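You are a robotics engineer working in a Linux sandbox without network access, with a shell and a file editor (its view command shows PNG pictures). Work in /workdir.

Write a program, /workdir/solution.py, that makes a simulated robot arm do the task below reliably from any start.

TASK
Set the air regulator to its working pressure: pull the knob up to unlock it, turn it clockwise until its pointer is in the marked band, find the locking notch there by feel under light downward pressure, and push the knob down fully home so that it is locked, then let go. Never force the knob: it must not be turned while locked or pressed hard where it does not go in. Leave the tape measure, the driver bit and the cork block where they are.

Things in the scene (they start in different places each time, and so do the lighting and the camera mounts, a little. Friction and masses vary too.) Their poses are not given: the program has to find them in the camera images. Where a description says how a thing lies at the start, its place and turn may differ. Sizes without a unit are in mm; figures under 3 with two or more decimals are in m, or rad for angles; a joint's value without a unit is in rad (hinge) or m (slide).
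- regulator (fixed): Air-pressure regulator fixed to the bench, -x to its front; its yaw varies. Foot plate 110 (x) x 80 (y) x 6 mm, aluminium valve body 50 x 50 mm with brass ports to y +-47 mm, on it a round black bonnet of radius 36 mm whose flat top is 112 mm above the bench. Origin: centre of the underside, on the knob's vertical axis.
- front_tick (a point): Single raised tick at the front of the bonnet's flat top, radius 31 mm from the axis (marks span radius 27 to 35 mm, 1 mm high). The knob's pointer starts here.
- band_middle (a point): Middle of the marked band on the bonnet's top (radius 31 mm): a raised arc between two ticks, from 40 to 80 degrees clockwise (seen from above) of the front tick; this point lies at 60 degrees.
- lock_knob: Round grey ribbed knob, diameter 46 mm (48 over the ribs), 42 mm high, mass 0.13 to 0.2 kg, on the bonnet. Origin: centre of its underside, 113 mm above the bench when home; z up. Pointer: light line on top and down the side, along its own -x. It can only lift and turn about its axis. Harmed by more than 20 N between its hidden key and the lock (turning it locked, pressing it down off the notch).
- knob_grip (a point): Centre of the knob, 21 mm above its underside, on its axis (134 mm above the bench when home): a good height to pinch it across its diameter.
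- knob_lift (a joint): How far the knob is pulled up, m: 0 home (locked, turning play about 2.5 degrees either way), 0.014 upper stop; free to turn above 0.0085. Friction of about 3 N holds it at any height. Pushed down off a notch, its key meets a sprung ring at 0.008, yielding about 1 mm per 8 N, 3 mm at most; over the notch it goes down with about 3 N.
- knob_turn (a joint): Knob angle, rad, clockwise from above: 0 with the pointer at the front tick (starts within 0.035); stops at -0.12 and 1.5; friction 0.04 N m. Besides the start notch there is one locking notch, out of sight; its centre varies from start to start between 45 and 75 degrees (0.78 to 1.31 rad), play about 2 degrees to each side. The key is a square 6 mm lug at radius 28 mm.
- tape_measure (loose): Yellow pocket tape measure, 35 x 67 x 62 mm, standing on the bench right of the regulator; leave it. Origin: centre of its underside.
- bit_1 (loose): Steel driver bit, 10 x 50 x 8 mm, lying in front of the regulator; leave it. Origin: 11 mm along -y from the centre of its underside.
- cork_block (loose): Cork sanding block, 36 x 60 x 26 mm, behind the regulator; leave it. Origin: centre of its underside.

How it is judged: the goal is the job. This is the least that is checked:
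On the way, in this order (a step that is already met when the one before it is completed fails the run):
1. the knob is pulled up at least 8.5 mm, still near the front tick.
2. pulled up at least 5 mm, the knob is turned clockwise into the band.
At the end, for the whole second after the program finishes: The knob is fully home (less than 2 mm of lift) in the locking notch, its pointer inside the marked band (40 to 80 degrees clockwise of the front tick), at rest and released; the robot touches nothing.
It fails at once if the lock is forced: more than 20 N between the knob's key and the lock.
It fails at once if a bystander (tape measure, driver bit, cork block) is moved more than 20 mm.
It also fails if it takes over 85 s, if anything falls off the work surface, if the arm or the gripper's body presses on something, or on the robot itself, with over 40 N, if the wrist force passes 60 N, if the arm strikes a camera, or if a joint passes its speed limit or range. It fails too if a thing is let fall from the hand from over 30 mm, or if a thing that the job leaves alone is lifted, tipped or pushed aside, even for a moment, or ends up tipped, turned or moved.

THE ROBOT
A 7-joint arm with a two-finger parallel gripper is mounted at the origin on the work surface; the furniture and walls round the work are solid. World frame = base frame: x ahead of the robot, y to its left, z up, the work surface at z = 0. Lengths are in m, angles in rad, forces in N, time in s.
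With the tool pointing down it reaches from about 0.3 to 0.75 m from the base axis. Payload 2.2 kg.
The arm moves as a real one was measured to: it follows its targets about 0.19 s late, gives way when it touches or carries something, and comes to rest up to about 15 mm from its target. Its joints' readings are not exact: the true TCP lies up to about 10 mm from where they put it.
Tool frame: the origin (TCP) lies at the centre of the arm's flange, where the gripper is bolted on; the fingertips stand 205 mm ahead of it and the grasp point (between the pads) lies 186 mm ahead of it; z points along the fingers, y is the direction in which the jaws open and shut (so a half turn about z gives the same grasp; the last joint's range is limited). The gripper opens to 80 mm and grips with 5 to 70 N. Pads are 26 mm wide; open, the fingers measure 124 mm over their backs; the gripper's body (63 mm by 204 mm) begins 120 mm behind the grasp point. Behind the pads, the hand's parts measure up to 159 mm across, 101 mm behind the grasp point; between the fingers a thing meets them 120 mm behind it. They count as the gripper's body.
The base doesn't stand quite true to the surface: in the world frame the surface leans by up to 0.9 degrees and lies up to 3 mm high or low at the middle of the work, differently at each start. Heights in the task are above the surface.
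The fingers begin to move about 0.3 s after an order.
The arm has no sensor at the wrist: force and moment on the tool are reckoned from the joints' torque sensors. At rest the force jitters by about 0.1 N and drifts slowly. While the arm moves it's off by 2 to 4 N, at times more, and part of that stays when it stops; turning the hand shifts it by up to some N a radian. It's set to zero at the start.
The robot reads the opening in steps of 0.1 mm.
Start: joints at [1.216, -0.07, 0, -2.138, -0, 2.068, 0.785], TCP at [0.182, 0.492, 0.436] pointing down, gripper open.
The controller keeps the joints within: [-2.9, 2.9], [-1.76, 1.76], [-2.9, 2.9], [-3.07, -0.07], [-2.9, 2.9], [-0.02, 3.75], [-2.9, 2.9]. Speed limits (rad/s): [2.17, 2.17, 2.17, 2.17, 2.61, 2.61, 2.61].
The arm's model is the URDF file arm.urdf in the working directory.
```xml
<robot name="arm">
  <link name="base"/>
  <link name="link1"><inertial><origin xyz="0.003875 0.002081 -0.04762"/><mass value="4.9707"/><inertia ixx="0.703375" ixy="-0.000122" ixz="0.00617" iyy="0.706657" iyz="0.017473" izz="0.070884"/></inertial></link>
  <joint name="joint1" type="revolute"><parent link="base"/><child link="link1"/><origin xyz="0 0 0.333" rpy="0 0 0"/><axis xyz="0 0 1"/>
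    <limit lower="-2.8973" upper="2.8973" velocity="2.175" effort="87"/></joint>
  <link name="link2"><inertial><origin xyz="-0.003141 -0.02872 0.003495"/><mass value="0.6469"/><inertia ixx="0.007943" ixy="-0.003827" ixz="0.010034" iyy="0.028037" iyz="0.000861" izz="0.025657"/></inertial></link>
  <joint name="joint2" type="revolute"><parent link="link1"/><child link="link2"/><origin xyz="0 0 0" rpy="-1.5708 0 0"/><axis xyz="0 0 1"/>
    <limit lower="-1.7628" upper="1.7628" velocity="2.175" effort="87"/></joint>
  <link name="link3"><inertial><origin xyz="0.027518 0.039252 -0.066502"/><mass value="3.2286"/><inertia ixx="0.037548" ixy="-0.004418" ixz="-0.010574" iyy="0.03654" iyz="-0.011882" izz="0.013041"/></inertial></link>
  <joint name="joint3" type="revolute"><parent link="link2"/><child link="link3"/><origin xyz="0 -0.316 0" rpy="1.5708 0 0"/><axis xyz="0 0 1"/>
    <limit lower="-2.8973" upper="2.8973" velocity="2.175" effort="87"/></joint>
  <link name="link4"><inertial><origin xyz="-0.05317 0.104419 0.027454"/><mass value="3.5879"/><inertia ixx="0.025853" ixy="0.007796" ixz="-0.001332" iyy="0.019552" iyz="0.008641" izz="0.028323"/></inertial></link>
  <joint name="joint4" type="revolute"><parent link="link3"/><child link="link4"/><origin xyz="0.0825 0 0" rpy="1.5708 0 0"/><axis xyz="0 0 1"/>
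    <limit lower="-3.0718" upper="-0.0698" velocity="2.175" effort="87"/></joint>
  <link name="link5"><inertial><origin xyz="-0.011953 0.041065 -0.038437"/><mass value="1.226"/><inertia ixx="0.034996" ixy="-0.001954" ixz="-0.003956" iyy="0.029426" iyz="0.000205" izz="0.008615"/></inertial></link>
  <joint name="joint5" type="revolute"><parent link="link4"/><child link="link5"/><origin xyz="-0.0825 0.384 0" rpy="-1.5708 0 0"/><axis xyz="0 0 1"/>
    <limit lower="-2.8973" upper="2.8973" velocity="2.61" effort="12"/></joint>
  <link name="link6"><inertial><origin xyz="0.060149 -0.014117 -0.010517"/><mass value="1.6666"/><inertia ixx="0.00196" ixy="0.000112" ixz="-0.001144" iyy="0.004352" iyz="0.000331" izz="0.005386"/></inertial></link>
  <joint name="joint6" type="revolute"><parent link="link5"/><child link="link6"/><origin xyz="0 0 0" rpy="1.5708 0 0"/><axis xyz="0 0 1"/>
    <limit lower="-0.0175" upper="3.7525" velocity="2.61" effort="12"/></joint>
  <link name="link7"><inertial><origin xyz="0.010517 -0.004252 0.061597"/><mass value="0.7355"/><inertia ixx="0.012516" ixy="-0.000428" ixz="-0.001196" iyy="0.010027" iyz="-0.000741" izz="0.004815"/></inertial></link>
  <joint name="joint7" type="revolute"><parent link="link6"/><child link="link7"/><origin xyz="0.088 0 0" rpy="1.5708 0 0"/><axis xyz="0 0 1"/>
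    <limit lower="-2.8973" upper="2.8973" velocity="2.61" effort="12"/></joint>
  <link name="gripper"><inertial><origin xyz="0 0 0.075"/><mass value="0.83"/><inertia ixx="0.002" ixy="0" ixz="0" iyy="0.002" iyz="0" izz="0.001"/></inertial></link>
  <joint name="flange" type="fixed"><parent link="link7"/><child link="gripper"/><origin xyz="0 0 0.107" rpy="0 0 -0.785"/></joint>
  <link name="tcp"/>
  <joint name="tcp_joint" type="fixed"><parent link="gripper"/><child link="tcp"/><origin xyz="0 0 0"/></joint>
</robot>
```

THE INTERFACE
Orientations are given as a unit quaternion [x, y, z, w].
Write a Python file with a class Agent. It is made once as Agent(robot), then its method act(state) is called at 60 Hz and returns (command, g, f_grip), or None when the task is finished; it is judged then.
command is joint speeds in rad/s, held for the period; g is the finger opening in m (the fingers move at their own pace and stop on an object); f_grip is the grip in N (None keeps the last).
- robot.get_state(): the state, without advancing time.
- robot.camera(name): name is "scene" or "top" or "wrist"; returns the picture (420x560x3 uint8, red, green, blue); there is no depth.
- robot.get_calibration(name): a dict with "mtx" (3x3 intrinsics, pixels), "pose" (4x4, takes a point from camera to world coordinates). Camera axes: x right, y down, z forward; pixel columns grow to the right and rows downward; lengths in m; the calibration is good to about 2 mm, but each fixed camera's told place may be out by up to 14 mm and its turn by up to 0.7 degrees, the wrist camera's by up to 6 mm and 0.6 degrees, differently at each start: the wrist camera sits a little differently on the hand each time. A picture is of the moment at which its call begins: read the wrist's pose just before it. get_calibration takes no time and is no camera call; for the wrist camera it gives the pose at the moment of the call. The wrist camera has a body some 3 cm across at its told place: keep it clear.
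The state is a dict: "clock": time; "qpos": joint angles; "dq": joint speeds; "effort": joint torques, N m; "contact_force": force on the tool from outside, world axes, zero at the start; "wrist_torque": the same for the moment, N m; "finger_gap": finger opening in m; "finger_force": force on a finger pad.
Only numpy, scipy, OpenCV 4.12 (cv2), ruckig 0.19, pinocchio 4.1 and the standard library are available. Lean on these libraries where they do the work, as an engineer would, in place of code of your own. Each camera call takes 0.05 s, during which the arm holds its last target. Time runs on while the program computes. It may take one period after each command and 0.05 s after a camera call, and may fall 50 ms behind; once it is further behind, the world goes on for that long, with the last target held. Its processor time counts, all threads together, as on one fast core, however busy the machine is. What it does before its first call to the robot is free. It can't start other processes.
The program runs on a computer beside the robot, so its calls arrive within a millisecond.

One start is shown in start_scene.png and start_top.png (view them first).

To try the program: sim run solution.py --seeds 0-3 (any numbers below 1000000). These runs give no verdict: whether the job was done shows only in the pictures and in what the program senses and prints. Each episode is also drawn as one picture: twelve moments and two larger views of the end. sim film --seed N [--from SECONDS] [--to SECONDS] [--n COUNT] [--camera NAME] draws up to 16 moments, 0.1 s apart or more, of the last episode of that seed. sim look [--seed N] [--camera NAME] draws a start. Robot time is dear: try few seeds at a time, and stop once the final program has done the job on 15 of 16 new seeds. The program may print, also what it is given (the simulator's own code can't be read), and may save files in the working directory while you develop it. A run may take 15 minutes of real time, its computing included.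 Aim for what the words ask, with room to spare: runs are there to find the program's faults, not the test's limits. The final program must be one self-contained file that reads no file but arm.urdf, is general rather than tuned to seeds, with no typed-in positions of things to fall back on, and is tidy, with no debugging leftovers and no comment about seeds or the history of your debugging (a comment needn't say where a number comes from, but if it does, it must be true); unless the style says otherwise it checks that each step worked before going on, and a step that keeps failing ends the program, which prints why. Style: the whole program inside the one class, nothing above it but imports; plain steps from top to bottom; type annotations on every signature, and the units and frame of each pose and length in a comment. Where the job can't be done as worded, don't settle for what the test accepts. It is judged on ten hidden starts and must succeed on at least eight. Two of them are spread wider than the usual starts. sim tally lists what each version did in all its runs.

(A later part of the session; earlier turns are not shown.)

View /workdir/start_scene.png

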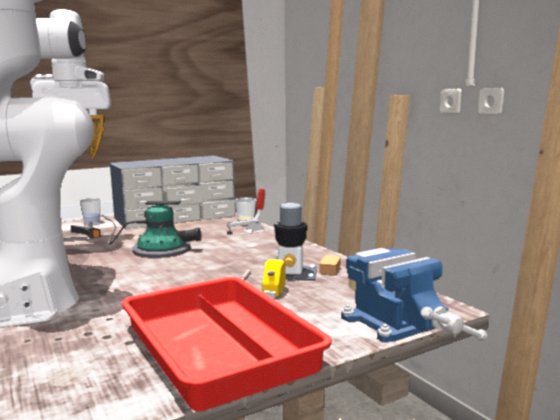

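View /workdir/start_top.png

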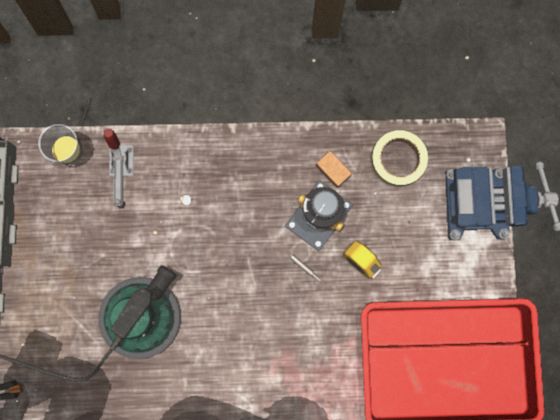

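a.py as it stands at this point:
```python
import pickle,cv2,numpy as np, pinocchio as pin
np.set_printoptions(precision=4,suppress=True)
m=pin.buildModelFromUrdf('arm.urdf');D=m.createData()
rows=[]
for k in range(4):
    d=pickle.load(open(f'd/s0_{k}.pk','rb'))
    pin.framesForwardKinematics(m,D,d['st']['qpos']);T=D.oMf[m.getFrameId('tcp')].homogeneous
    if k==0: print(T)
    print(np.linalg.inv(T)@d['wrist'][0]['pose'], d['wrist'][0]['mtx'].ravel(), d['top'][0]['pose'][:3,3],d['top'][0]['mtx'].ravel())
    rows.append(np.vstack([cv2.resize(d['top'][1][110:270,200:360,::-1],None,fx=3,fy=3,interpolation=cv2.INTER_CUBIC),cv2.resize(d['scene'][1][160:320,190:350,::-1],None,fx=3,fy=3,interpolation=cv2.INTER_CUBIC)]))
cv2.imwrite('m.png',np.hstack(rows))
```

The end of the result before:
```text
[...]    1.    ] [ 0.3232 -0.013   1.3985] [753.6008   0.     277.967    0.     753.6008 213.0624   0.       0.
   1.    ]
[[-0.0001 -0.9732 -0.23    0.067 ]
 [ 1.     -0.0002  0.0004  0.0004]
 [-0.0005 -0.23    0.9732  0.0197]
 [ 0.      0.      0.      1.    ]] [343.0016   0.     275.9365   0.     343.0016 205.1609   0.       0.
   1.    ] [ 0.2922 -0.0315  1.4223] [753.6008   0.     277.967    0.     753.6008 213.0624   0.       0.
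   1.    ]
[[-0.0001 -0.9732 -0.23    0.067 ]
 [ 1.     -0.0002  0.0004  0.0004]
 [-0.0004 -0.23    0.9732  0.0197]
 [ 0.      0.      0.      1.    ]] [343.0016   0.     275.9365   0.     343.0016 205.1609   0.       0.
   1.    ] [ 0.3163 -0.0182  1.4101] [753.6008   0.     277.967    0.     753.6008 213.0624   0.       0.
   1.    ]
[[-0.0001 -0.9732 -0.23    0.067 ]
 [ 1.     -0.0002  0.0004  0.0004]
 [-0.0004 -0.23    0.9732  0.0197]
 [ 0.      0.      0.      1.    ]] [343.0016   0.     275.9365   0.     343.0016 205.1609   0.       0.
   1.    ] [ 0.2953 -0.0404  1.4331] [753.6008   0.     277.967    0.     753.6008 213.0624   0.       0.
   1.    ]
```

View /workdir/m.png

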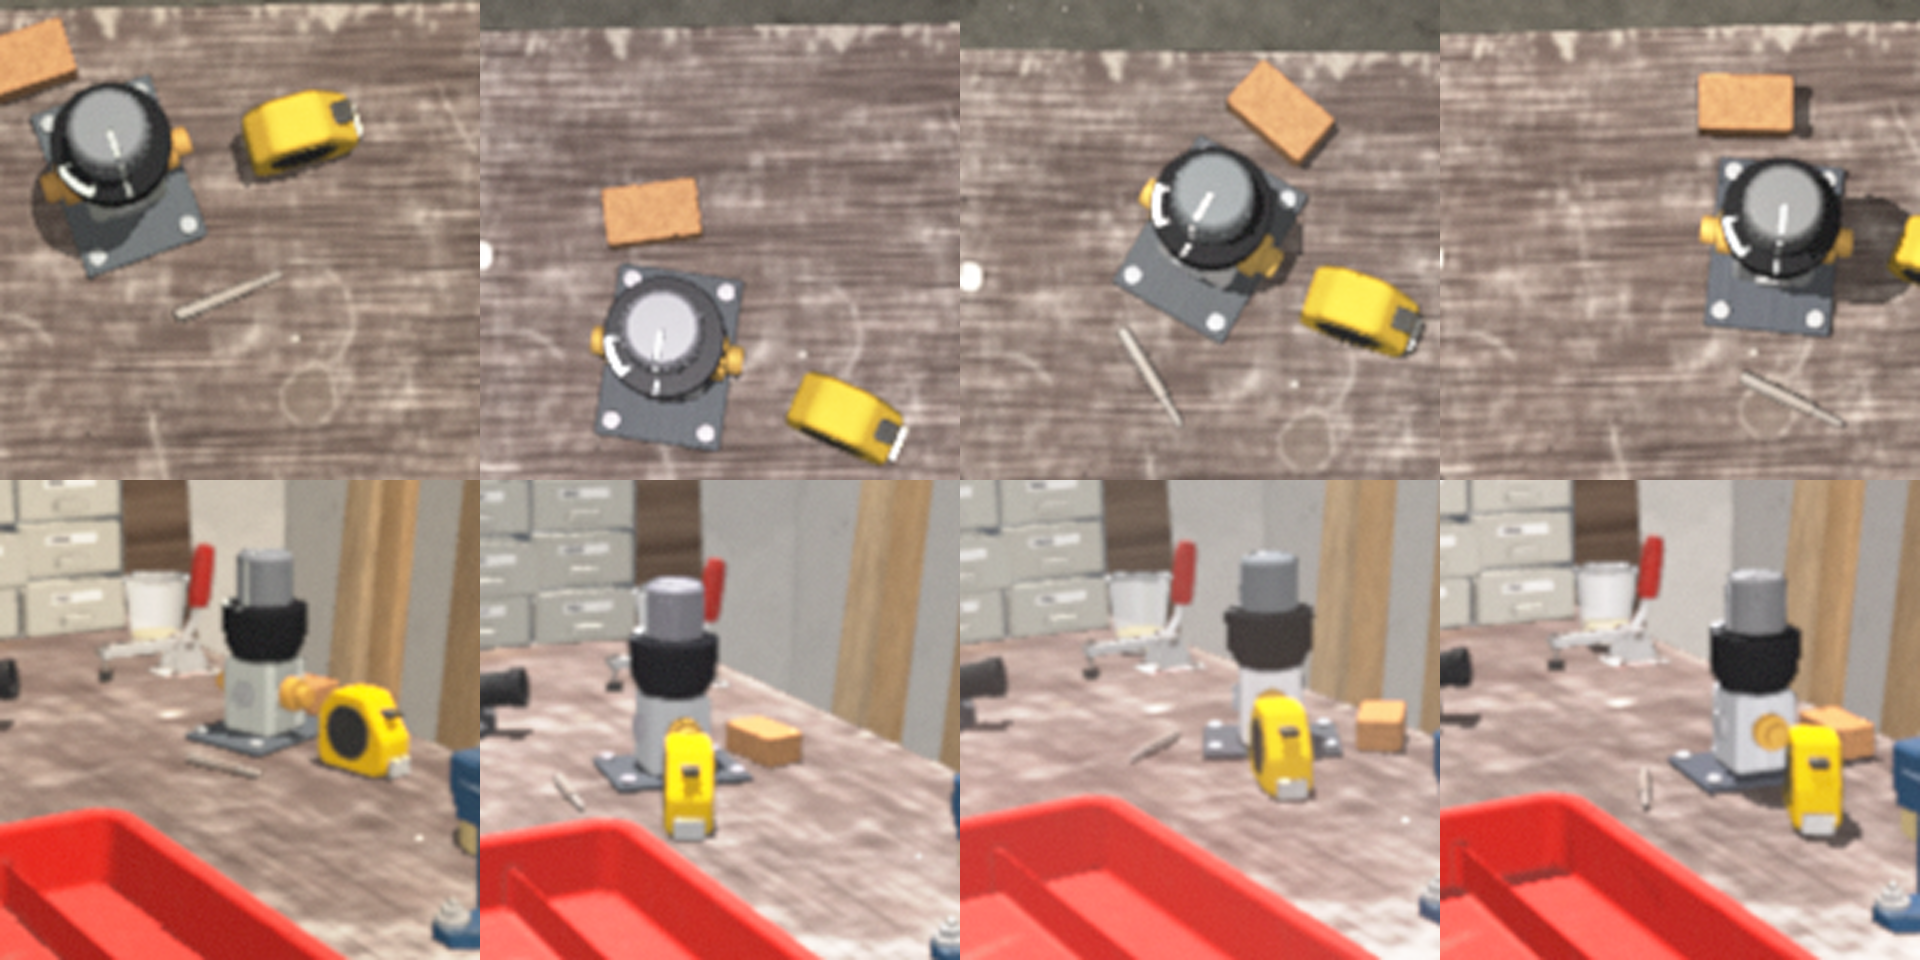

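```bash
cd /workdir; mkdir -p tops; for s in $(seq 100 139); do p=$(sim look --seed $s --camera top | awk '{print $2}'); mv $p tops/$s.png; done
cat > b.py <<'E'
import pickle,cv2,numpy as np,glob,time
def rectify(img,cal,xs,ys,z):
    X,Y=np.meshgrid(xs,ys)
    P=np.stack([X,Y,np.full_like(X,z)],-1)
    c=(P-cal['pose'][:3,3])@cal['pose'][:3,:3]@cal['mtx'].T
    uv=(c[...,:2]/c[...,2:]).astype(np.float32)
    return cv2.remap(img,uv,None,cv2.INTER_LINEAR,borderMode=cv2.BORDER_REPLICATE)
def find(img,cal):
    step=.0015
    xs,ys=np.arange(.25,.82,step),np.arange(-.45,.45,step)
    g=img.min(2).astype(np.float32)/255
    sat=(img.max(2).astype(np.float32)/255-g)
    B=rectify(g,cal,xs,ys,.112);K=rectify(g,cal,xs,ys,.155)
    S=rectify(sat,cal,xs,ys,.112)
    n=25;u=(np.arange(3*(2*n+1))-(3*n+1))*step/3
    X,Y=np.meshgrid(u,u);R=np.hypot(X,Y);A=np.arctan2(Y,X)
    sh=lambda m:cv2.resize(m.astype(np.float32),(2*n+1,)*2,interpolation=cv2.INTER_AREA)
    ring=sh((R>.026)&(R<.035));disc=sh(R<.021)*.5
    f=lambda a,k:cv2.filter2D(a,-1,k)
    W=ring.sum()+disc.sum()
    mean=(f(B,ring)+f(K,disc))/W
    var=(f(B*B+S*S,ring)+f(K*K+S*S,disc))/W-mean**2
    kd=f(K,disc)
    best=np.full(B.shape,-1.);by=np.zeros(B.shape)
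    for yaw in np.radians(np.arange(0,360,6)):
        cw=(yaw-A+np.pi)%(2*np.pi)-np.pi
        m=((cw>np.radians(40))&(cw<np.radians(80))&(abs(R-.031)<.003))|((abs(cw*R)<.0012)&(R>.027)&(R<.035))
        t=cv2.GaussianBlur(sh(m),(0,0),.7)
        tm=((t*ring).sum()+.5*disc.sum())/W;tv=((t*t*ring).sum()+.25*disc.sum())/W-tm**2
        s=((f(B,t*ring)+.5*kd)/W-tm*mean)/np.sqrt(tv*(var+1e-3))
        by[s>best]=yaw;best=np.maximum(best,s)
    i,j=np.unravel_index(best.argmax(),best.shape);s=best[i,j]
    best[max(0,i-25):i+25,max(0,j-25):j+25]=0
    return xs[j],ys[i],np.degrees(by[i,j]),s,best.max(),rectify(img,cal,xs[j]+np.arange(-80,80)*.0008,ys[i]-np.arange(-80,80)*.0008,.112)
if __name__=='__main__':
  cal=pickle.load(open('d/s0_2.pk','rb'))['top'][0]
  o=[]
  for p in sorted(glob.glob('tops/*')):
    t=time.time();r=find(cv2.imread(p),cal);print(p,np.round(r[:5],3),round(time.time()-t,2));im=r[5].copy()
    a=np.radians(r[2]);cv2.circle(im,(int(80+55*np.cos(a)),int(80-55*np.sin(a))),3,(0,0,255),-1);cv2.circle(im,(80,80),45,(0,255,0),1);o.append(im)
  cv2.imwrite('m.png',np.vstack([np.hstack(o[i:i+8]) for i in range(0,40,8)]))
E
python b.py
```

View /workdir/m.png

```text
tops/100.png [4.96e-01 1.34e-01 1.80e+02 8.21e-01 6.33e-01] 0.66
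tops/101.png [4.81e-01 6.90e-02 2.10e+02 8.80e-01 5.97e-01] 0.63
tops/102.png [ 5.34e-01 -3.70e-02  1.68e+02  8.59e-01  7.51e-01] 0.61
tops/103.png [ 4.62e-01 -9.90e-02  1.86e+02  8.91e-01  5.99e-01] 0.62
tops/104.png [4.86e-01 3.20e-02 1.68e+02 8.90e-01 7.04e-01] 0.58
tops/105.png [ 0.447  0.449 60.     0.836  0.822] 0.58
tops/106.png [5.20e-01 6.00e-02 1.44e+02 8.45e-01 5.98e-01] 0.59
tops/107.png [4.66e-01 1.02e-01 2.10e+02 8.48e-01 8.12e-01] 0.58
tops/108.png [4.81e-01 5.30e-02 1.56e+02 8.75e-01 7.95e-01] 0.58
tops/109.png [ 5.23e-01 -1.50e-02  1.68e+02  8.59e-01  6.20e-01] 0.58
tops/110.png [5.59e-01 8.60e-02 1.98e+02 8.23e-01 6.15e-01] 0.57
tops/111.png [4.62e-01 2.60e-02 1.86e+02 8.60e-01 7.67e-01] 0.57
tops/112.png [ 5.47e-01 -1.20e-02  1.26e+02  8.78e-01  7.51e-01] 0.57
tops/113.png [ 4.77e-01 -1.80e-02  1.86e+02  8.79e-01  6.09e-01] 0.58
tops/114.png [5.43e-01 2.00e-02 1.98e+02 8.60e-01 6.00e-01] 0.58
tops/115.png [4.93e-01 1.20e-01 1.86e+02 8.54e-01 6.92e-01] 0.59
tops/116.png [5.34e-01 1.11e-01 2.22e+02 8.35e-01 6.13e-01] 0.58
tops/117.png [ 4.72e-01 -1.30e-02  1.56e+02  8.87e-01  7.72e-01] 0.59
tops/118.png [ 5.49e-01 -9.00e-03  1.38e+02  8.56e-01  6.02e-01] 0.59
tops/119.png [ 5.62e-01 -7.00e-03  1.68e+02  8.30e-01  6.06e-01] 0.57
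tops/120.png [4.83e-01 3.00e-02 1.92e+02 8.88e-01 6.05e-01] 0.59
tops/121.png [ 5.38e-01 -7.00e-03  1.92e+02  8.78e-01  6.15e-01] 0.58
tops/122.png [5.28e-01 4.50e-02 1.56e+02 8.44e-01 6.36e-01] 0.59
tops/123.png [ 5.29e-01 -2.10e-02  1.86e+02  8.55e-01  6.08e-01] 0.59
tops/124.png [4.87e-01 9.00e-03 1.86e+02 8.82e-01 7.75e-01] 0.6
tops/125.png [ 5.38e-01 -1.03e-01  1.26e+02  8.64e-01  8.29e-01] 0.61
tops/126.png [5.82e-01 7.20e-02 2.04e+02 8.12e-01 6.20e-01] 0.61
tops/127.png [ 5.10e-01 -1.03e-01  1.80e+02  8.89e-01  6.83e-01] 0.62
tops/128.png [5.02e-01 1.13e-01 1.98e+02 8.69e-01 6.12e-01] 0.62
tops/129.png [ 4.53e-01 -1.80e-02  2.22e+02  7.68e-01  6.26e-01] 0.62
tops/130.png [ 4.86e-01 -1.27e-01  1.86e+02  8.38e-01  6.07e-01] 0.61
tops/131.png [ 4.98e-01 -8.70e-02  1.50e+02  8.43e-01  8.22e-01] 0.62
tops/132.png [5.62e-01 1.16e-01 1.92e+02 8.57e-01 6.14e-01] 0.62
tops/133.png [5.13e-01 3.60e-02 1.98e+02 8.51e-01 6.49e-01] 0.62
tops/134.png [ 5.10e-01 -9.70e-02  1.86e+02  8.72e-01  8.17e-01] 0.62
tops/135.png [5.61e-01 1.50e-02 2.22e+02 8.55e-01 6.32e-01] 0.63
tops/136.png [ 5.47e-01 -4.20e-02  1.62e+02  8.60e-01  5.89e-01] 0.63
tops/137.png [ 4.80e-01 -1.23e-01  1.74e+02  8.78e-01  6.06e-01] 0.64
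tops/138.png [ 5.20e-01 -3.60e-02  2.16e+02  8.65e-01  6.40e-01] 0.64
tops/139.png [ 5.23e-01 -9.40e-02  1.62e+02  8.69e-01  6.89e-01] 0.62
```

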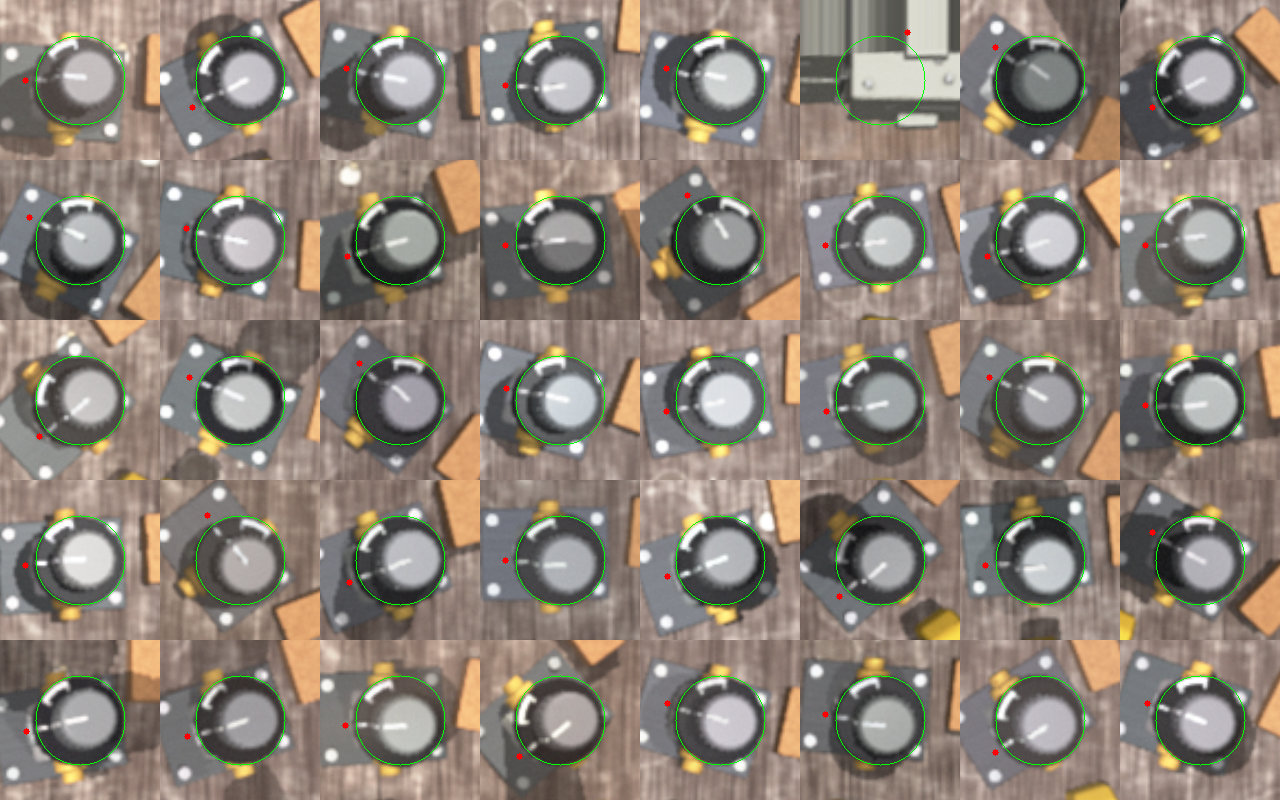

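```bash
cd /workdir; python - <<'E'
s=open('b.py').read()
s=s.replace("""        s=((f(B,t*ring)+.5*kd)/W-tm*mean)/np.sqrt(tv*(var+1e-3))
""","""        c=f(B,t*ring)
        s=((c+.5*kd)/W-tm*mean)/np.sqrt(tv*(var+1e-3))
        t1=(t*ring).sum()/ring.sum();t2=(t*t*ring).sum()/ring.sum()-t1**2
        s=np.maximum(s,0)*(c/ring.sum()-t1*rm)/np.sqrt(t2*(rv+1e-3))
""").replace("    kd=f(K,disc)\n","    kd=f(K,disc);rm=f(B,ring)/ring.sum();rv=f(B*B+S*S,ring)/ring.sum()-rm**2\n").replace("import pickle","import pickle").replace("def rectify","np.set_printoptions(suppress=True)\ndef rectify")
open('b.py','w').write(s)
E
python b.py
cat > probe1.py <<'E'
import numpy as np, cv2, pickle, time, os, pinocchio as pin
from ruckig import Ruckig, InputParameter, Trajectory
E
sed -n '/^def rectify/,/^if __name/p' b.py | head -n -1 >> probe1.py
cat >> probe1.py <<'E'
class Agent:
    def __init__(s, robot):
        s.r=robot; s.m=pin.buildModelFromUrdf('arm.urdf'); s.D=s.m.createData(); s.f=s.m.getFrameId('tcp')
        s.gen=s.run(); s.log=[]; s.pics=[]; s.qt=None; s.g=.08
    def fk(s,q):
        pin.framesForwardKinematics(s.m,s.D,q); return s.D.oMf[s.f].copy()
    def ik(s,p,psi,q):
        R=np.array([[np.cos(psi),np.sin(psi),0],[np.sin(psi),-np.cos(psi),0],[0,0,-1]]); q=q.copy()
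        q[6]=q[0]+.785-psi
        for i in range(30):
            T=s.fk(q); e=np.r_[p+[0,0,.186]-T.translation,pin.log3(R@T.rotation.T)]
            if np.linalg.norm(e)<1e-7: break
            J=pin.computeFrameJacobian(s.m,s.D,q,s.f,pin.LOCAL_WORLD_ALIGNED); J[:,2]=0
            d=np.linalg.lstsq(J,e,rcond=None)[0]; q+=d*min(1,.3/abs(d).max())
        return q
    def move(s,p,psi):
        q=s.ik(np.array(p),psi,s.qt); i=InputParameter(7); i.current_position=list(s.qt); i.target_position=list(q)
        i.max_velocity=[.9]*6+[1.5]; i.max_acceleration=[2]*6+[3]; i.max_jerk=[10]*7
        tr=Trajectory(7); Ruckig(7).calculate(i,tr)
        for t in np.arange(0,tr.duration+1/60,1/60): yield np.array(tr.at_time(min(t,tr.duration))[0])
    def wait(s,t):
        for _ in range(int(t*60)): yield s.qt
    def pic(s):
        s.pics.append((s.r.get_state(),s.r.get_calibration('wrist'),s.r.camera('wrist')))
    def run(s):
        x,y,a,sc,_,_=find(s.r.camera('top'),s.r.get_calibration('top')); print(x,y,a,sc); a=np.radians(a)
        for off in (-150,-90,-30):
            yield from s.move([x,y,.22],a+np.radians(off)); yield from s.wait(1.5); s.pic()
        p=np.array([x,y,.22]);psi=a-np.radians(30)
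        for v,w,T in (([0,0,.006],0,3),([0,0,0],0,1),([0,0,-.006],0,3),([0,0,0],0,1),([0,0,0],-.07,3),([0,0,0],0,1),([0,0,0],.07,2),([.006,0,0],0,2),([0,.006,0],0,2)):
            for _ in range(60*T):
                p=p+np.array(v)/60;psi+=w/60; yield s.ik(p,psi,s.qt)
        pickle.dump(dict(log=s.log,pics=s.pics,top=(x,y,a)),open(f'/workdir/d/p1_{int(x*1000)}.pk','wb'))
    def act(s, st):
        s.st=st
        if s.qt is None: s.qt=np.array(st['qpos'])
        q=next(s.gen,None)
        if q is None: return None
        v=(q-s.qt)*60; s.qt=q; s.log.append((st,q)); return v,s.g,None
E
sim run probe1.py --seeds 2-3; ls d
```

```text
tops/100.png [  0.496   0.134 180.      0.617   0.385] 0.73
tops/101.png [  0.483   0.071 210.      0.747   0.338] 0.71
tops/102.png [  0.534  -0.037 168.      0.663   0.431] 0.7
tops/103.png [  0.462  -0.099 186.      0.739   0.332] 0.71
tops/104.png [  0.486   0.032 168.      0.726   0.336] 0.71
tops/105.png [  0.582   0.123 198.      0.588   0.567] 0.71
tops/106.png [  0.52    0.06  144.      0.648   0.365] 0.72
tops/107.png [  0.466   0.102 210.      0.626   0.513] 0.75
tops/108.png [  0.481   0.053 156.      0.705   0.481] 0.71
tops/109.png [  0.523  -0.015 168.      0.694   0.359] 0.71
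tops/110.png [  0.559   0.086 198.      0.578   0.339] 0.72
tops/111.png [  0.462   0.026 186.      0.717   0.46 ] 0.73
tops/112.png [  0.547  -0.012 126.      0.734   0.421] 0.73
tops/113.png [  0.478  -0.016 192.      0.747   0.353] 0.73
tops/114.png [  0.543   0.02  198.      0.646   0.334] 0.73
tops/115.png [  0.493   0.12  186.      0.654   0.33 ] 0.72
tops/116.png [  0.534   0.111 222.      0.612   0.362] 0.68
tops/117.png [  0.472  -0.013 156.      0.73    0.454] 0.69
tops/118.png [  0.552  -0.009 144.      0.676   0.339] 0.68
tops/119.png [  0.562  -0.007 168.      0.625   0.34 ] 0.68
tops/120.png [  0.483   0.03  192.      0.76    0.34 ] 0.67
tops/121.png [  0.538  -0.007 192.      0.737   0.352] 0.67
tops/122.png [  0.528   0.045 156.      0.678   0.388] 0.78
tops/123.png [  0.529  -0.021 186.      0.627   0.332] 0.77
tops/124.png [  0.487   0.009 186.      0.713   0.451] 0.74
tops/125.png [  0.538  -0.103 126.      0.692   0.549] 0.73
tops/126.png [  0.582   0.072 204.      0.552   0.352] 0.72
tops/127.png [  0.51   -0.103 180.      0.733   0.379] 0.72
tops/128.png [  0.502   0.113 198.      0.696   0.343] 0.72
tops/129.png [  0.453  -0.018 222.      0.414   0.365] 0.71
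tops/130.png [  0.486  -0.127 186.      0.596   0.352] 0.7
tops/131.png [  0.498  -0.087 150.      0.619   0.539] 0.71
tops/132.png [  0.562   0.116 192.      0.691   0.345] 0.69
tops/133.png [  0.513   0.036 198.      0.649   0.366] 0.7
tops/134.png [  0.51   -0.097 186.      0.695   0.532] 0.69
tops/135.png [  0.561   0.015 222.      0.672   0.345] 0.68
tops/136.png [  0.547  -0.042 162.      0.66    0.329] 0.7
tops/137.png [  0.481  -0.121 180.      0.724   0.343] 0.7
tops/138.png [  0.52   -0.036 216.      0.705   0.392] 0.73
tops/139.png [  0.523  -0.094 162.      0.691   0.352] 0.68
seed 2: ran (30.09 s, 0.79 s of it while the program computed)
  peaks (forces smoothed over 0.04 s; joint_speed as a share of its limit): {'wrist_N': 1.92, 'joint_speed': 0.5}
  printed:
    0.5455000000000003 -0.08399999999999969 174.0 0.6395224332809448
seed 3: ran (29.9 s, 0.78 s of it while the program computed)
  peaks (forces smoothed over 0.04 s; joint_speed as a share of its limit): {'wrist_N': 1.89, 'joint_speed': 0.5}
  printed:
    0.4645000000000002 0.0030000000000003912 174.0 0.7855035662651062
seed 2 drawn, picture: /workdir/pics/film_6_2.png
seed 3 drawn, picture: /workdir/pics/film_6_3.png
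2 run
p1_464.pk
p1_545.pk
s0_0.pk
s0_1.pk
s0_2.pk
s0_3.pk
```

```bash
cd /workdir; python -c "import matplotlib; print(matplotlib.__version__)"; cat > a.py <<'E'
import pickle,cv2,numpy as np,glob
cv2.imwrite('m.png',np.vstack([np.hstack([p[2][...,::-1] for p in pickle.load(open(f,'rb'))['pics']]) for f in glob.glob('d/p1*')]))
E
python a.py
```

View /workdir/m.png

```text
Traceback (most recent call last):
  File "<string>", line 1, in <module>
    import matplotlib; print(matplotlib.__version__)
    ^^^^^^^^^^^^^^^^^
ModuleNotFoundError: No module named 'matplotlib'
```

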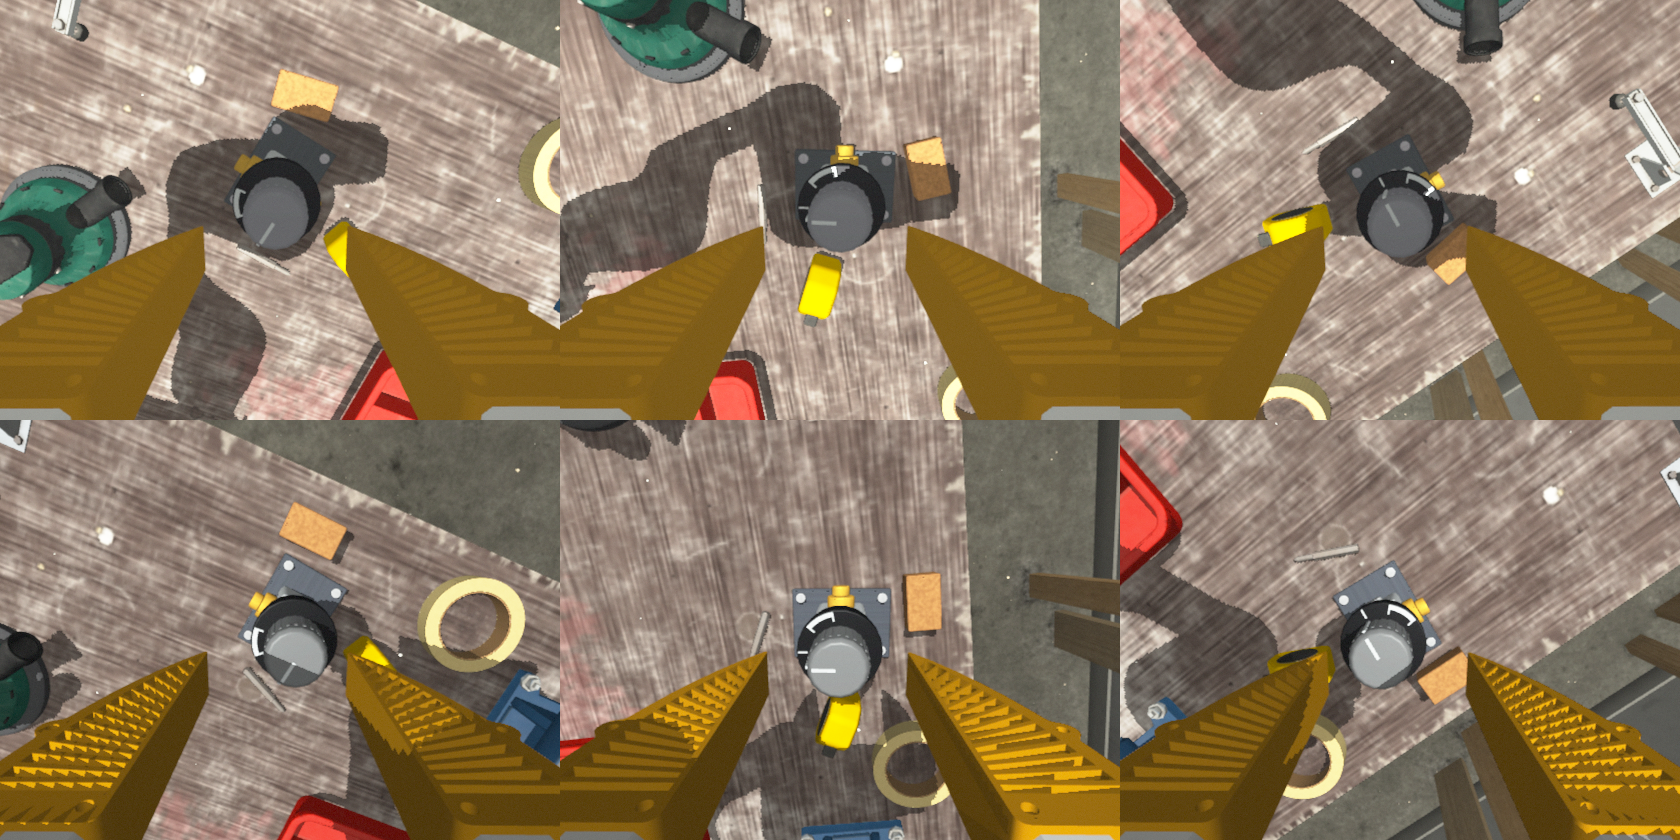

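```bash
cd /workdir; cat > plot.py <<'E'
import cv2,numpy as np,pinocchio as pin
m=pin.buildModelFromUrdf('arm.urdf');D=m.createData();fid=m.getFrameId('tcp')
def fk(q):
    pin.framesForwardKinematics(m,D,q);T=D.oMf[fid];R=T.rotation
    return np.r_[(T.translation+.186*R[:,2])*1000,np.degrees(np.arctan2(R[1,0],R[0,0]))%360,np.degrees(R[:2,2])]
def plot(t,panels,fn,W=1500,H=190):
    out=[]
    for name,Y in panels:
        Y=np.array(Y,float).reshape(len(t),-1);im=np.full((H,W,3),255,np.uint8);lo,hi=Y.min(),Y.max();hi+=1e-9
        X=60+(t-t[0])/(t[-1]-t[0])*(W-70)
        for v in np.linspace(lo,hi,5):
            y=int(H-15-(v-lo)/(hi-lo)*(H-30));cv2.line(im,(60,y),(W,y),(225,)*3);cv2.putText(im,f'{v:.2f}',(0,y+4),0,.4,(0,0,0))
        for s in range(int(t[0])+1,int(t[-1])+1):
            x=int(np.interp(s,t,X));cv2.line(im,(x,0),(x,H),(225,)*3);cv2.putText(im,str(s),(x,H-2),0,.35,(0,0,0))
        for k in range(Y.shape[1]):
            cv2.polylines(im,[np.c_[X,H-15-(Y[:,k]-lo)/(hi-lo)*(H-30)].astype(np.int32)],False,[(0,0,220),(0,160,0),(220,0,0),(0,0,0),(200,0,200),(0,180,220),(180,180,0)][k],1,cv2.LINE_AA)
        cv2.putText(im,name,(70,14),0,.5,(0,0,0));out.append(im)
    cv2.imwrite(fn,np.vstack(out))
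E
cat > a.py <<'E'
import pickle,glob
from plot import *
cv2.imwrite('m2.png',np.vstack([np.hstack([cv2.resize(p[2][150:280,220:350,::-1],None,fx=4,fy=4,interpolation=cv2.INTER_CUBIC) for p in pickle.load(open(f,'rb'))['pics']]) for f in glob.glob('d/p1*')]))
L=pickle.load(open('d/p1_545.pk','rb'))['log'];L=[l for l in L if l[0]['clock']>3.5]
t=np.array([l[0]['clock'] for l in L]);G=lambda k:np.array([l[0][k] for l in L]);qt=np.array([l[1] for l in L]);q=G('qpos')
P=np.array([fk(a) for a in q]);T=np.array([fk(a) for a in qt])
plot(t,[('xyz',np.c_[P[:,:3],T[:,:3]]-np.r_[T[0,:3],T[0,:3]]),('err',(P-T)[:,:3]),('yaw err, tilt',np.clip((P-T)[:,3:],-3,3)),('qerr mrad',np.clip((q-qt)*1000,-30,30)),('F',G('contact_force')),('M',G('wrist_torque')),('eff7',G('effort')[:,6])],'m.png')
E
python a.py
```

View /workdir/m.png

View /workdir/m2.png

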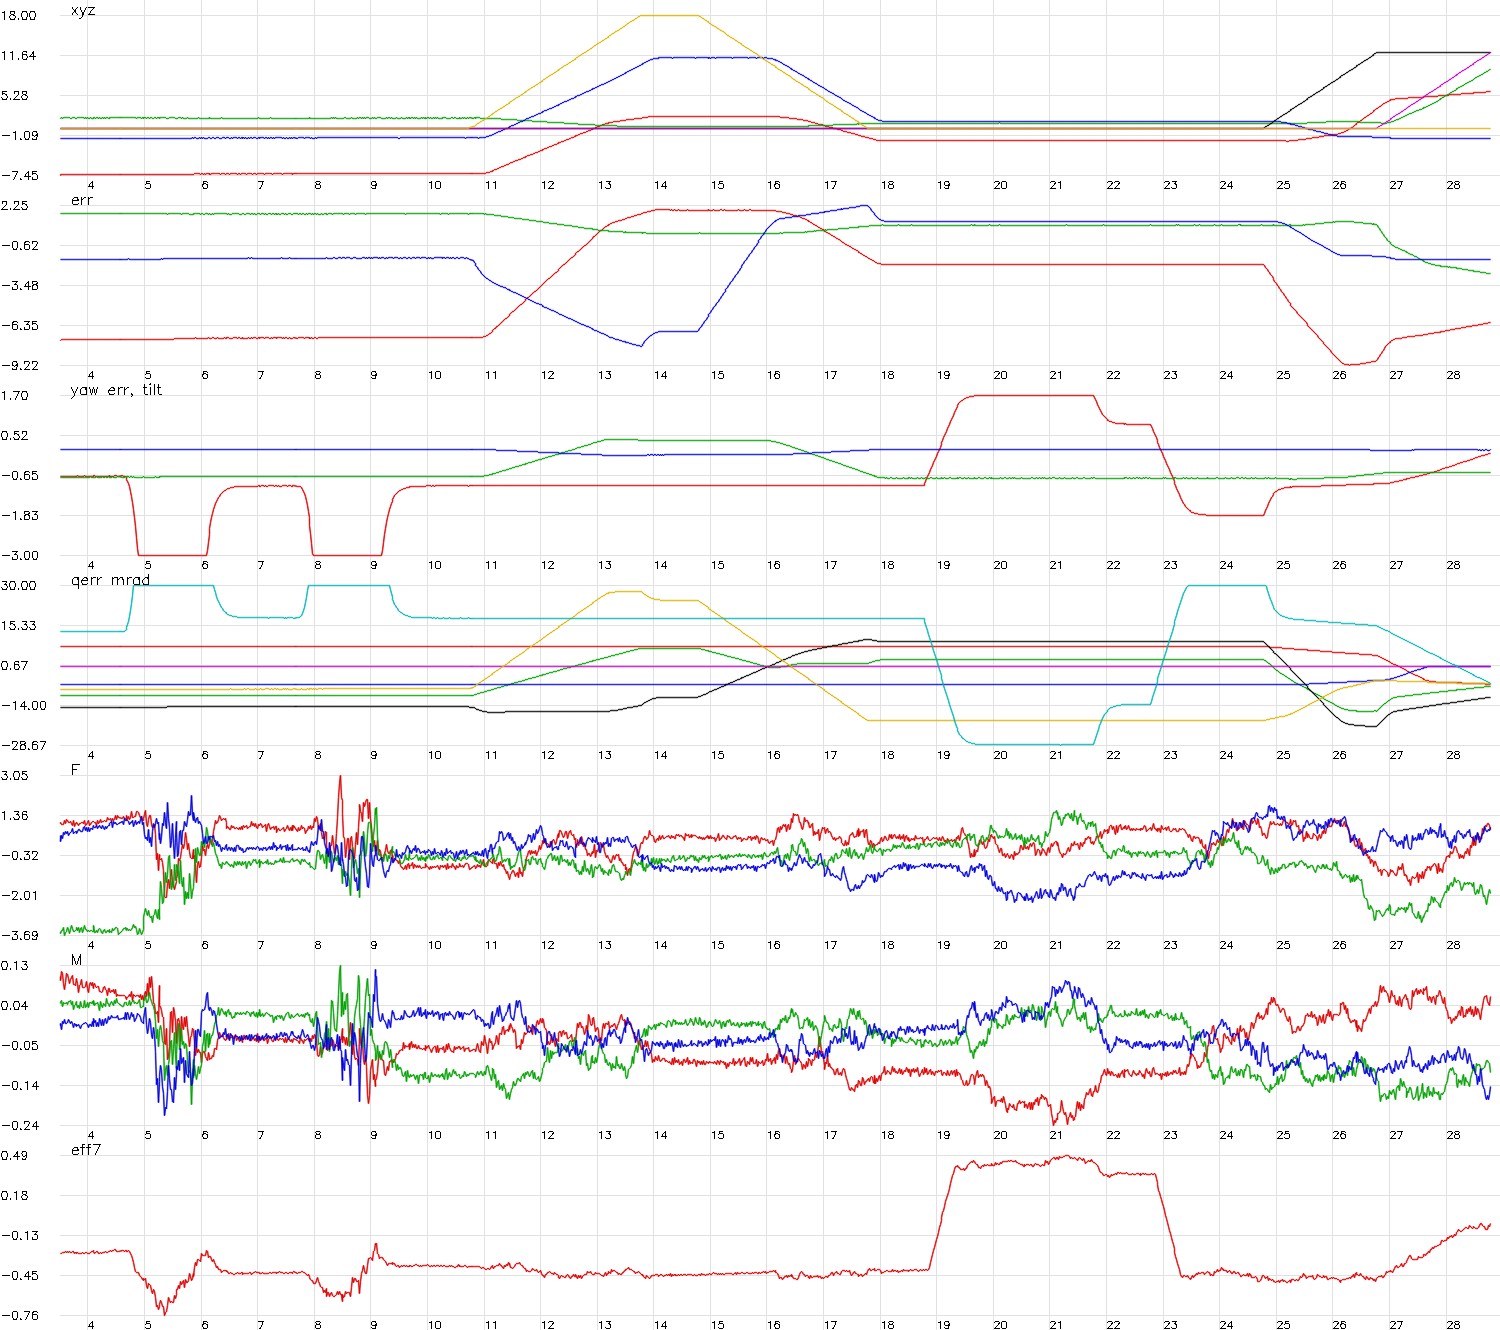

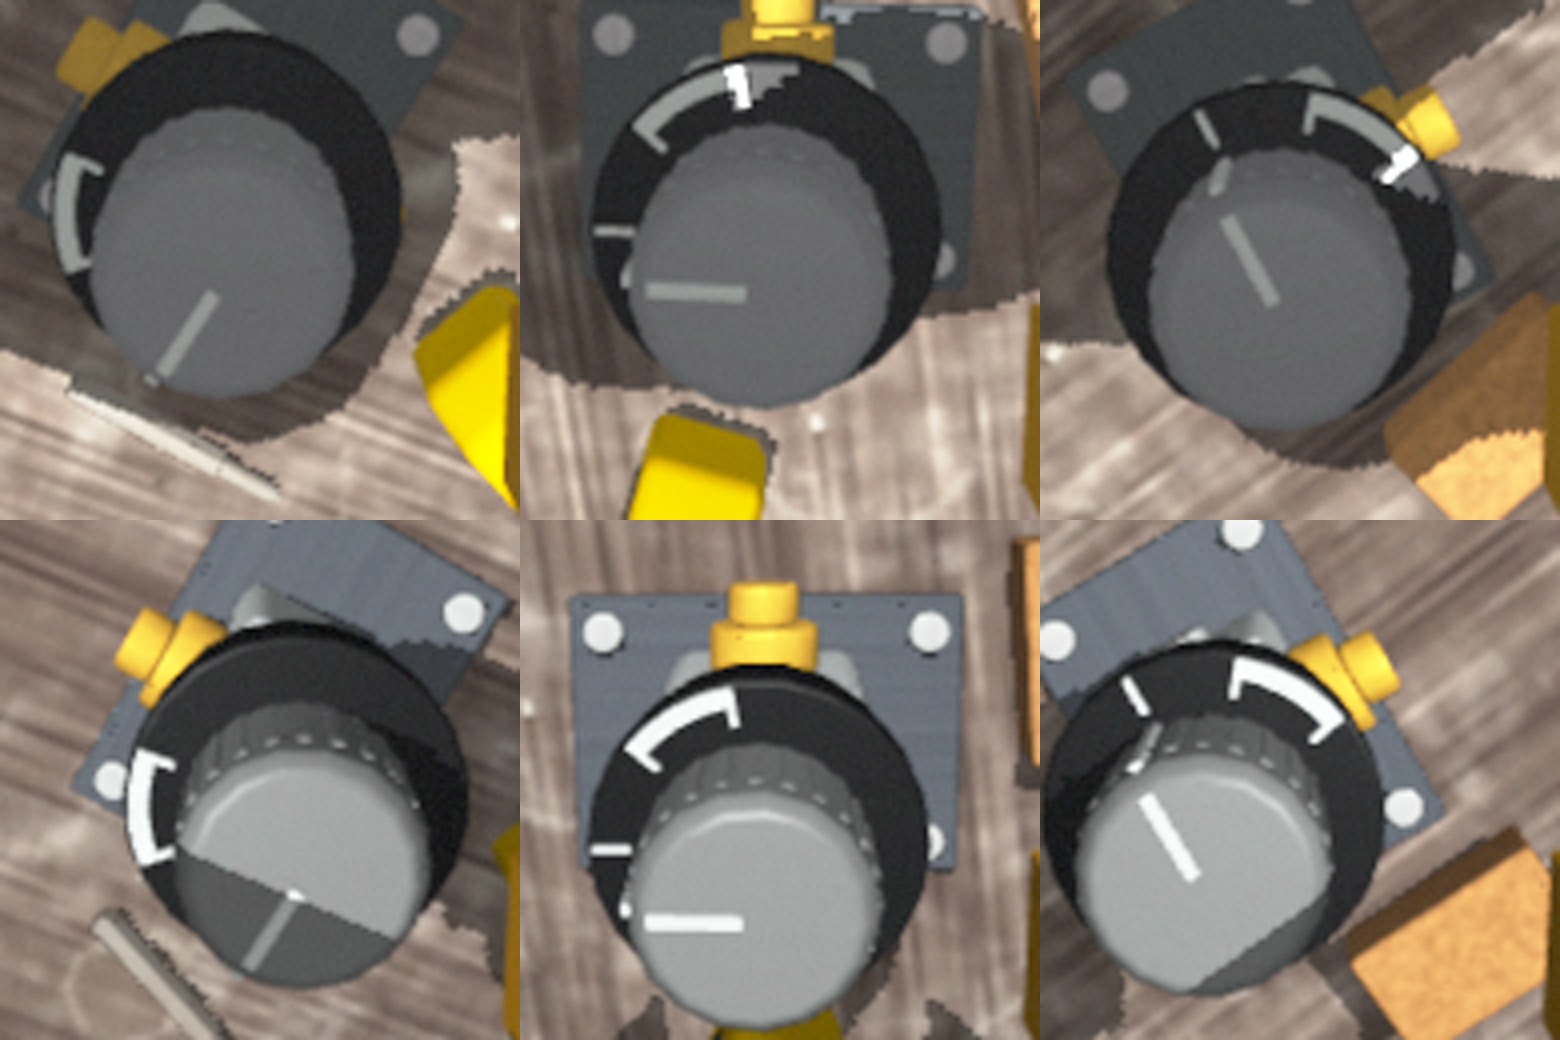

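```bash
cd /workdir; cat > a.py <<'E'
import pickle,glob
from plot import *
np.set_printoptions(precision=3,suppress=True,linewidth=150)
for f in glob.glob('d/p1*'):
  L=pickle.load(open(f,'rb'))['log']
  G=lambda k:np.array([l[0][k] for l in L]);qt=np.array([l[1] for l in L]);q=G('qpos');dq=G('dq');ef=G('effort');t=G('clock')
  print('noise',q[(t>14.3)&(t<14.7)].std(0)*1000,dq[(t>14.3)&(t<14.7)].std(0)*1000)
  for dl in range(0,6):
    A=[];b=[]
    for i in range(10,len(L)):
        J=pin.computeFrameJacobian(m,D,q[i],fid,pin.LOCAL_WORLD_ALIGNED);e=qt[i-dl]-q[i]
        A.append(np.c_[np.diag(e),J[:3].T@J[:3]@e,J[3:].T@J[3:]@e,-np.diag(dq[i]),-J[:3].T@J[:3]@dq[i],-J[3:].T@J[3:]@dq[i],np.eye(7)]);b.append(ef[i]-pin.computeGeneralizedGravity(m,D,q[i]))
    B=np.array(b);A=np.vstack(A);b=np.concatenate(b);x=np.linalg.lstsq(A,b,rcond=None)[0];print(dl,(A@x-b).std(),x[:9],x[9:18])
  for j in range(7):
    v=dq[10:,j];print(j,[np.median(B[k,j]) if k.any() else None for k in ((v>.006)&(v<.1),(v<-.006)&(v>-.1))])
plot(t[10:],[(str(j),np.c_[B[:,j],(A@x).reshape(-1,7)[:,j]]) for j in range(7)],'m.png')
E
python a.py
```

View /workdir/m.png

```text
noise [0.009 0.007 0.007 0.009 0.01  0.008 0.007] [0.831 0.723 0.592 0.641 0.729 0.764 0.57 ]
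0 0.4745591511617896 [   -7.355    49.583   -66.822    46.478 -1538.38     19.465    10.535   354.62      3.262] [ -1.779  12.385 -39.64   15.942 -17.656   1.056   2.279  68.189   0.342]
1 0.4611677522964903 [   -4.412    46.654   -60.486    44.232 -1566.789    19.846    12.482   402.249     3.769] [ -1.084  11.432 -37.646  14.749 -17.203   0.431   2.519  70.503   0.39 ]
2 0.44707255844150545 [    1.03     43.296   -51.126    41.678 -1600.652    20.206    14.328   454.357     4.409] [ -0.055  10.44  -35.229  13.548 -16.683  -0.265   2.678  71.863   0.444]
3 0.43277883412329476 [    9.615    39.554   -38.542    38.847 -1641.145    20.548    15.781   510.364     5.161] [  1.286   9.434 -32.342  12.365 -16.093  -1.03    2.711  71.953   0.494]
4 0.41918330092977796 [   21.384    35.512   -22.736    35.783 -1689.766    20.891    16.57    569.287     5.967] [  2.791   8.44  -28.942  11.226 -15.423  -1.859   2.592  70.451   0.524]
5 0.40765470378757196 [   35.105    31.32     -3.952    32.556 -1748.569    21.262    16.595   629.389     6.731] [  4.162   7.49  -25.003  10.162 -14.686  -2.74    2.339  67.024   0.518]
0 [np.float64(1.493296075287082), np.float64(-1.0970274501993302)]
1 [np.float64(-1.197940281745968), np.float64(-3.9211444141435123)]
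2 [np.float64(0.6661214091246382), np.float64(-1.9201950467777193)]
3 [np.float64(2.8261837739847735), np.float64(1.226616536427331)]
4 [None, None]
5 [np.float64(1.1304524547734691), np.float64(0.20413385423042718)]
6 [np.float64(0.4641690641000391), np.float64(-0.35589854962604645)]
noise [0.009 0.008 0.01  0.009 0.009 0.011 0.011] [0.573 0.718 0.755 0.885 0.658 0.873 0.61 ]
0 0.4190716542161428 [ 17.528  78.23  -83.376  19.616 427.999  22.264  -0.842 240.789  16.81 ] [  2.614  23.287 -51.464  -9.804 -17.526   0.083  -0.179  44.119   3.329]
1 0.40841145403652807 [ 25.298  78.819 -78.919  16.787 400.324  21.478  -0.505 270.275  19.521] [  3.781  22.226 -50.026 -10.227 -16.571   0.224  -0.071  45.034   3.604]
2 0.3975725383569689 [ 36.449  79.361 -72.388  13.56  358.217  20.728  -0.182 303.211  22.253] [  5.272  21.165 -48.287 -10.58  -15.325   0.414   0.026  45.465   3.792]
3 0.38754349348985434 [ 51.871  79.739 -63.43    9.952 304.09   20.134  -0.033 339.216  24.737] [  7.054  20.094 -46.221 -10.825 -13.918   0.641   0.082  45.199   3.844]
4 0.37971310745108544 [ 71.811  79.843 -51.974   6.024 242.834  19.809  -0.224 377.52   26.709] [  8.952  19.004 -43.816 -10.929 -12.382   0.877   0.077  44.005   3.731]
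5 0.37575914177953146 [ 94.931  79.61  -38.332   1.892 177.927  19.817  -0.812 416.921  27.999] [ 10.582  17.896 -41.081 -10.876 -10.902   1.089   0.02   41.657   3.453]
0 [np.float64(1.4206485639890387), np.float64(-1.3709395746311512)]
1 [np.float64(-0.6942750618389901), None]
2 [np.float64(1.8940524711045996), np.float64(-1.7378670313851408)]
3 [np.float64(1.4866720174331025), np.float64(0.3514570720477401)]
4 [None, None]
5 [np.float64(0.7233598629396392), np.float64(-0.46033395609434635)]
6 [np.float64(0.4257550248196202), np.float64(-0.43756375770830386)]
```

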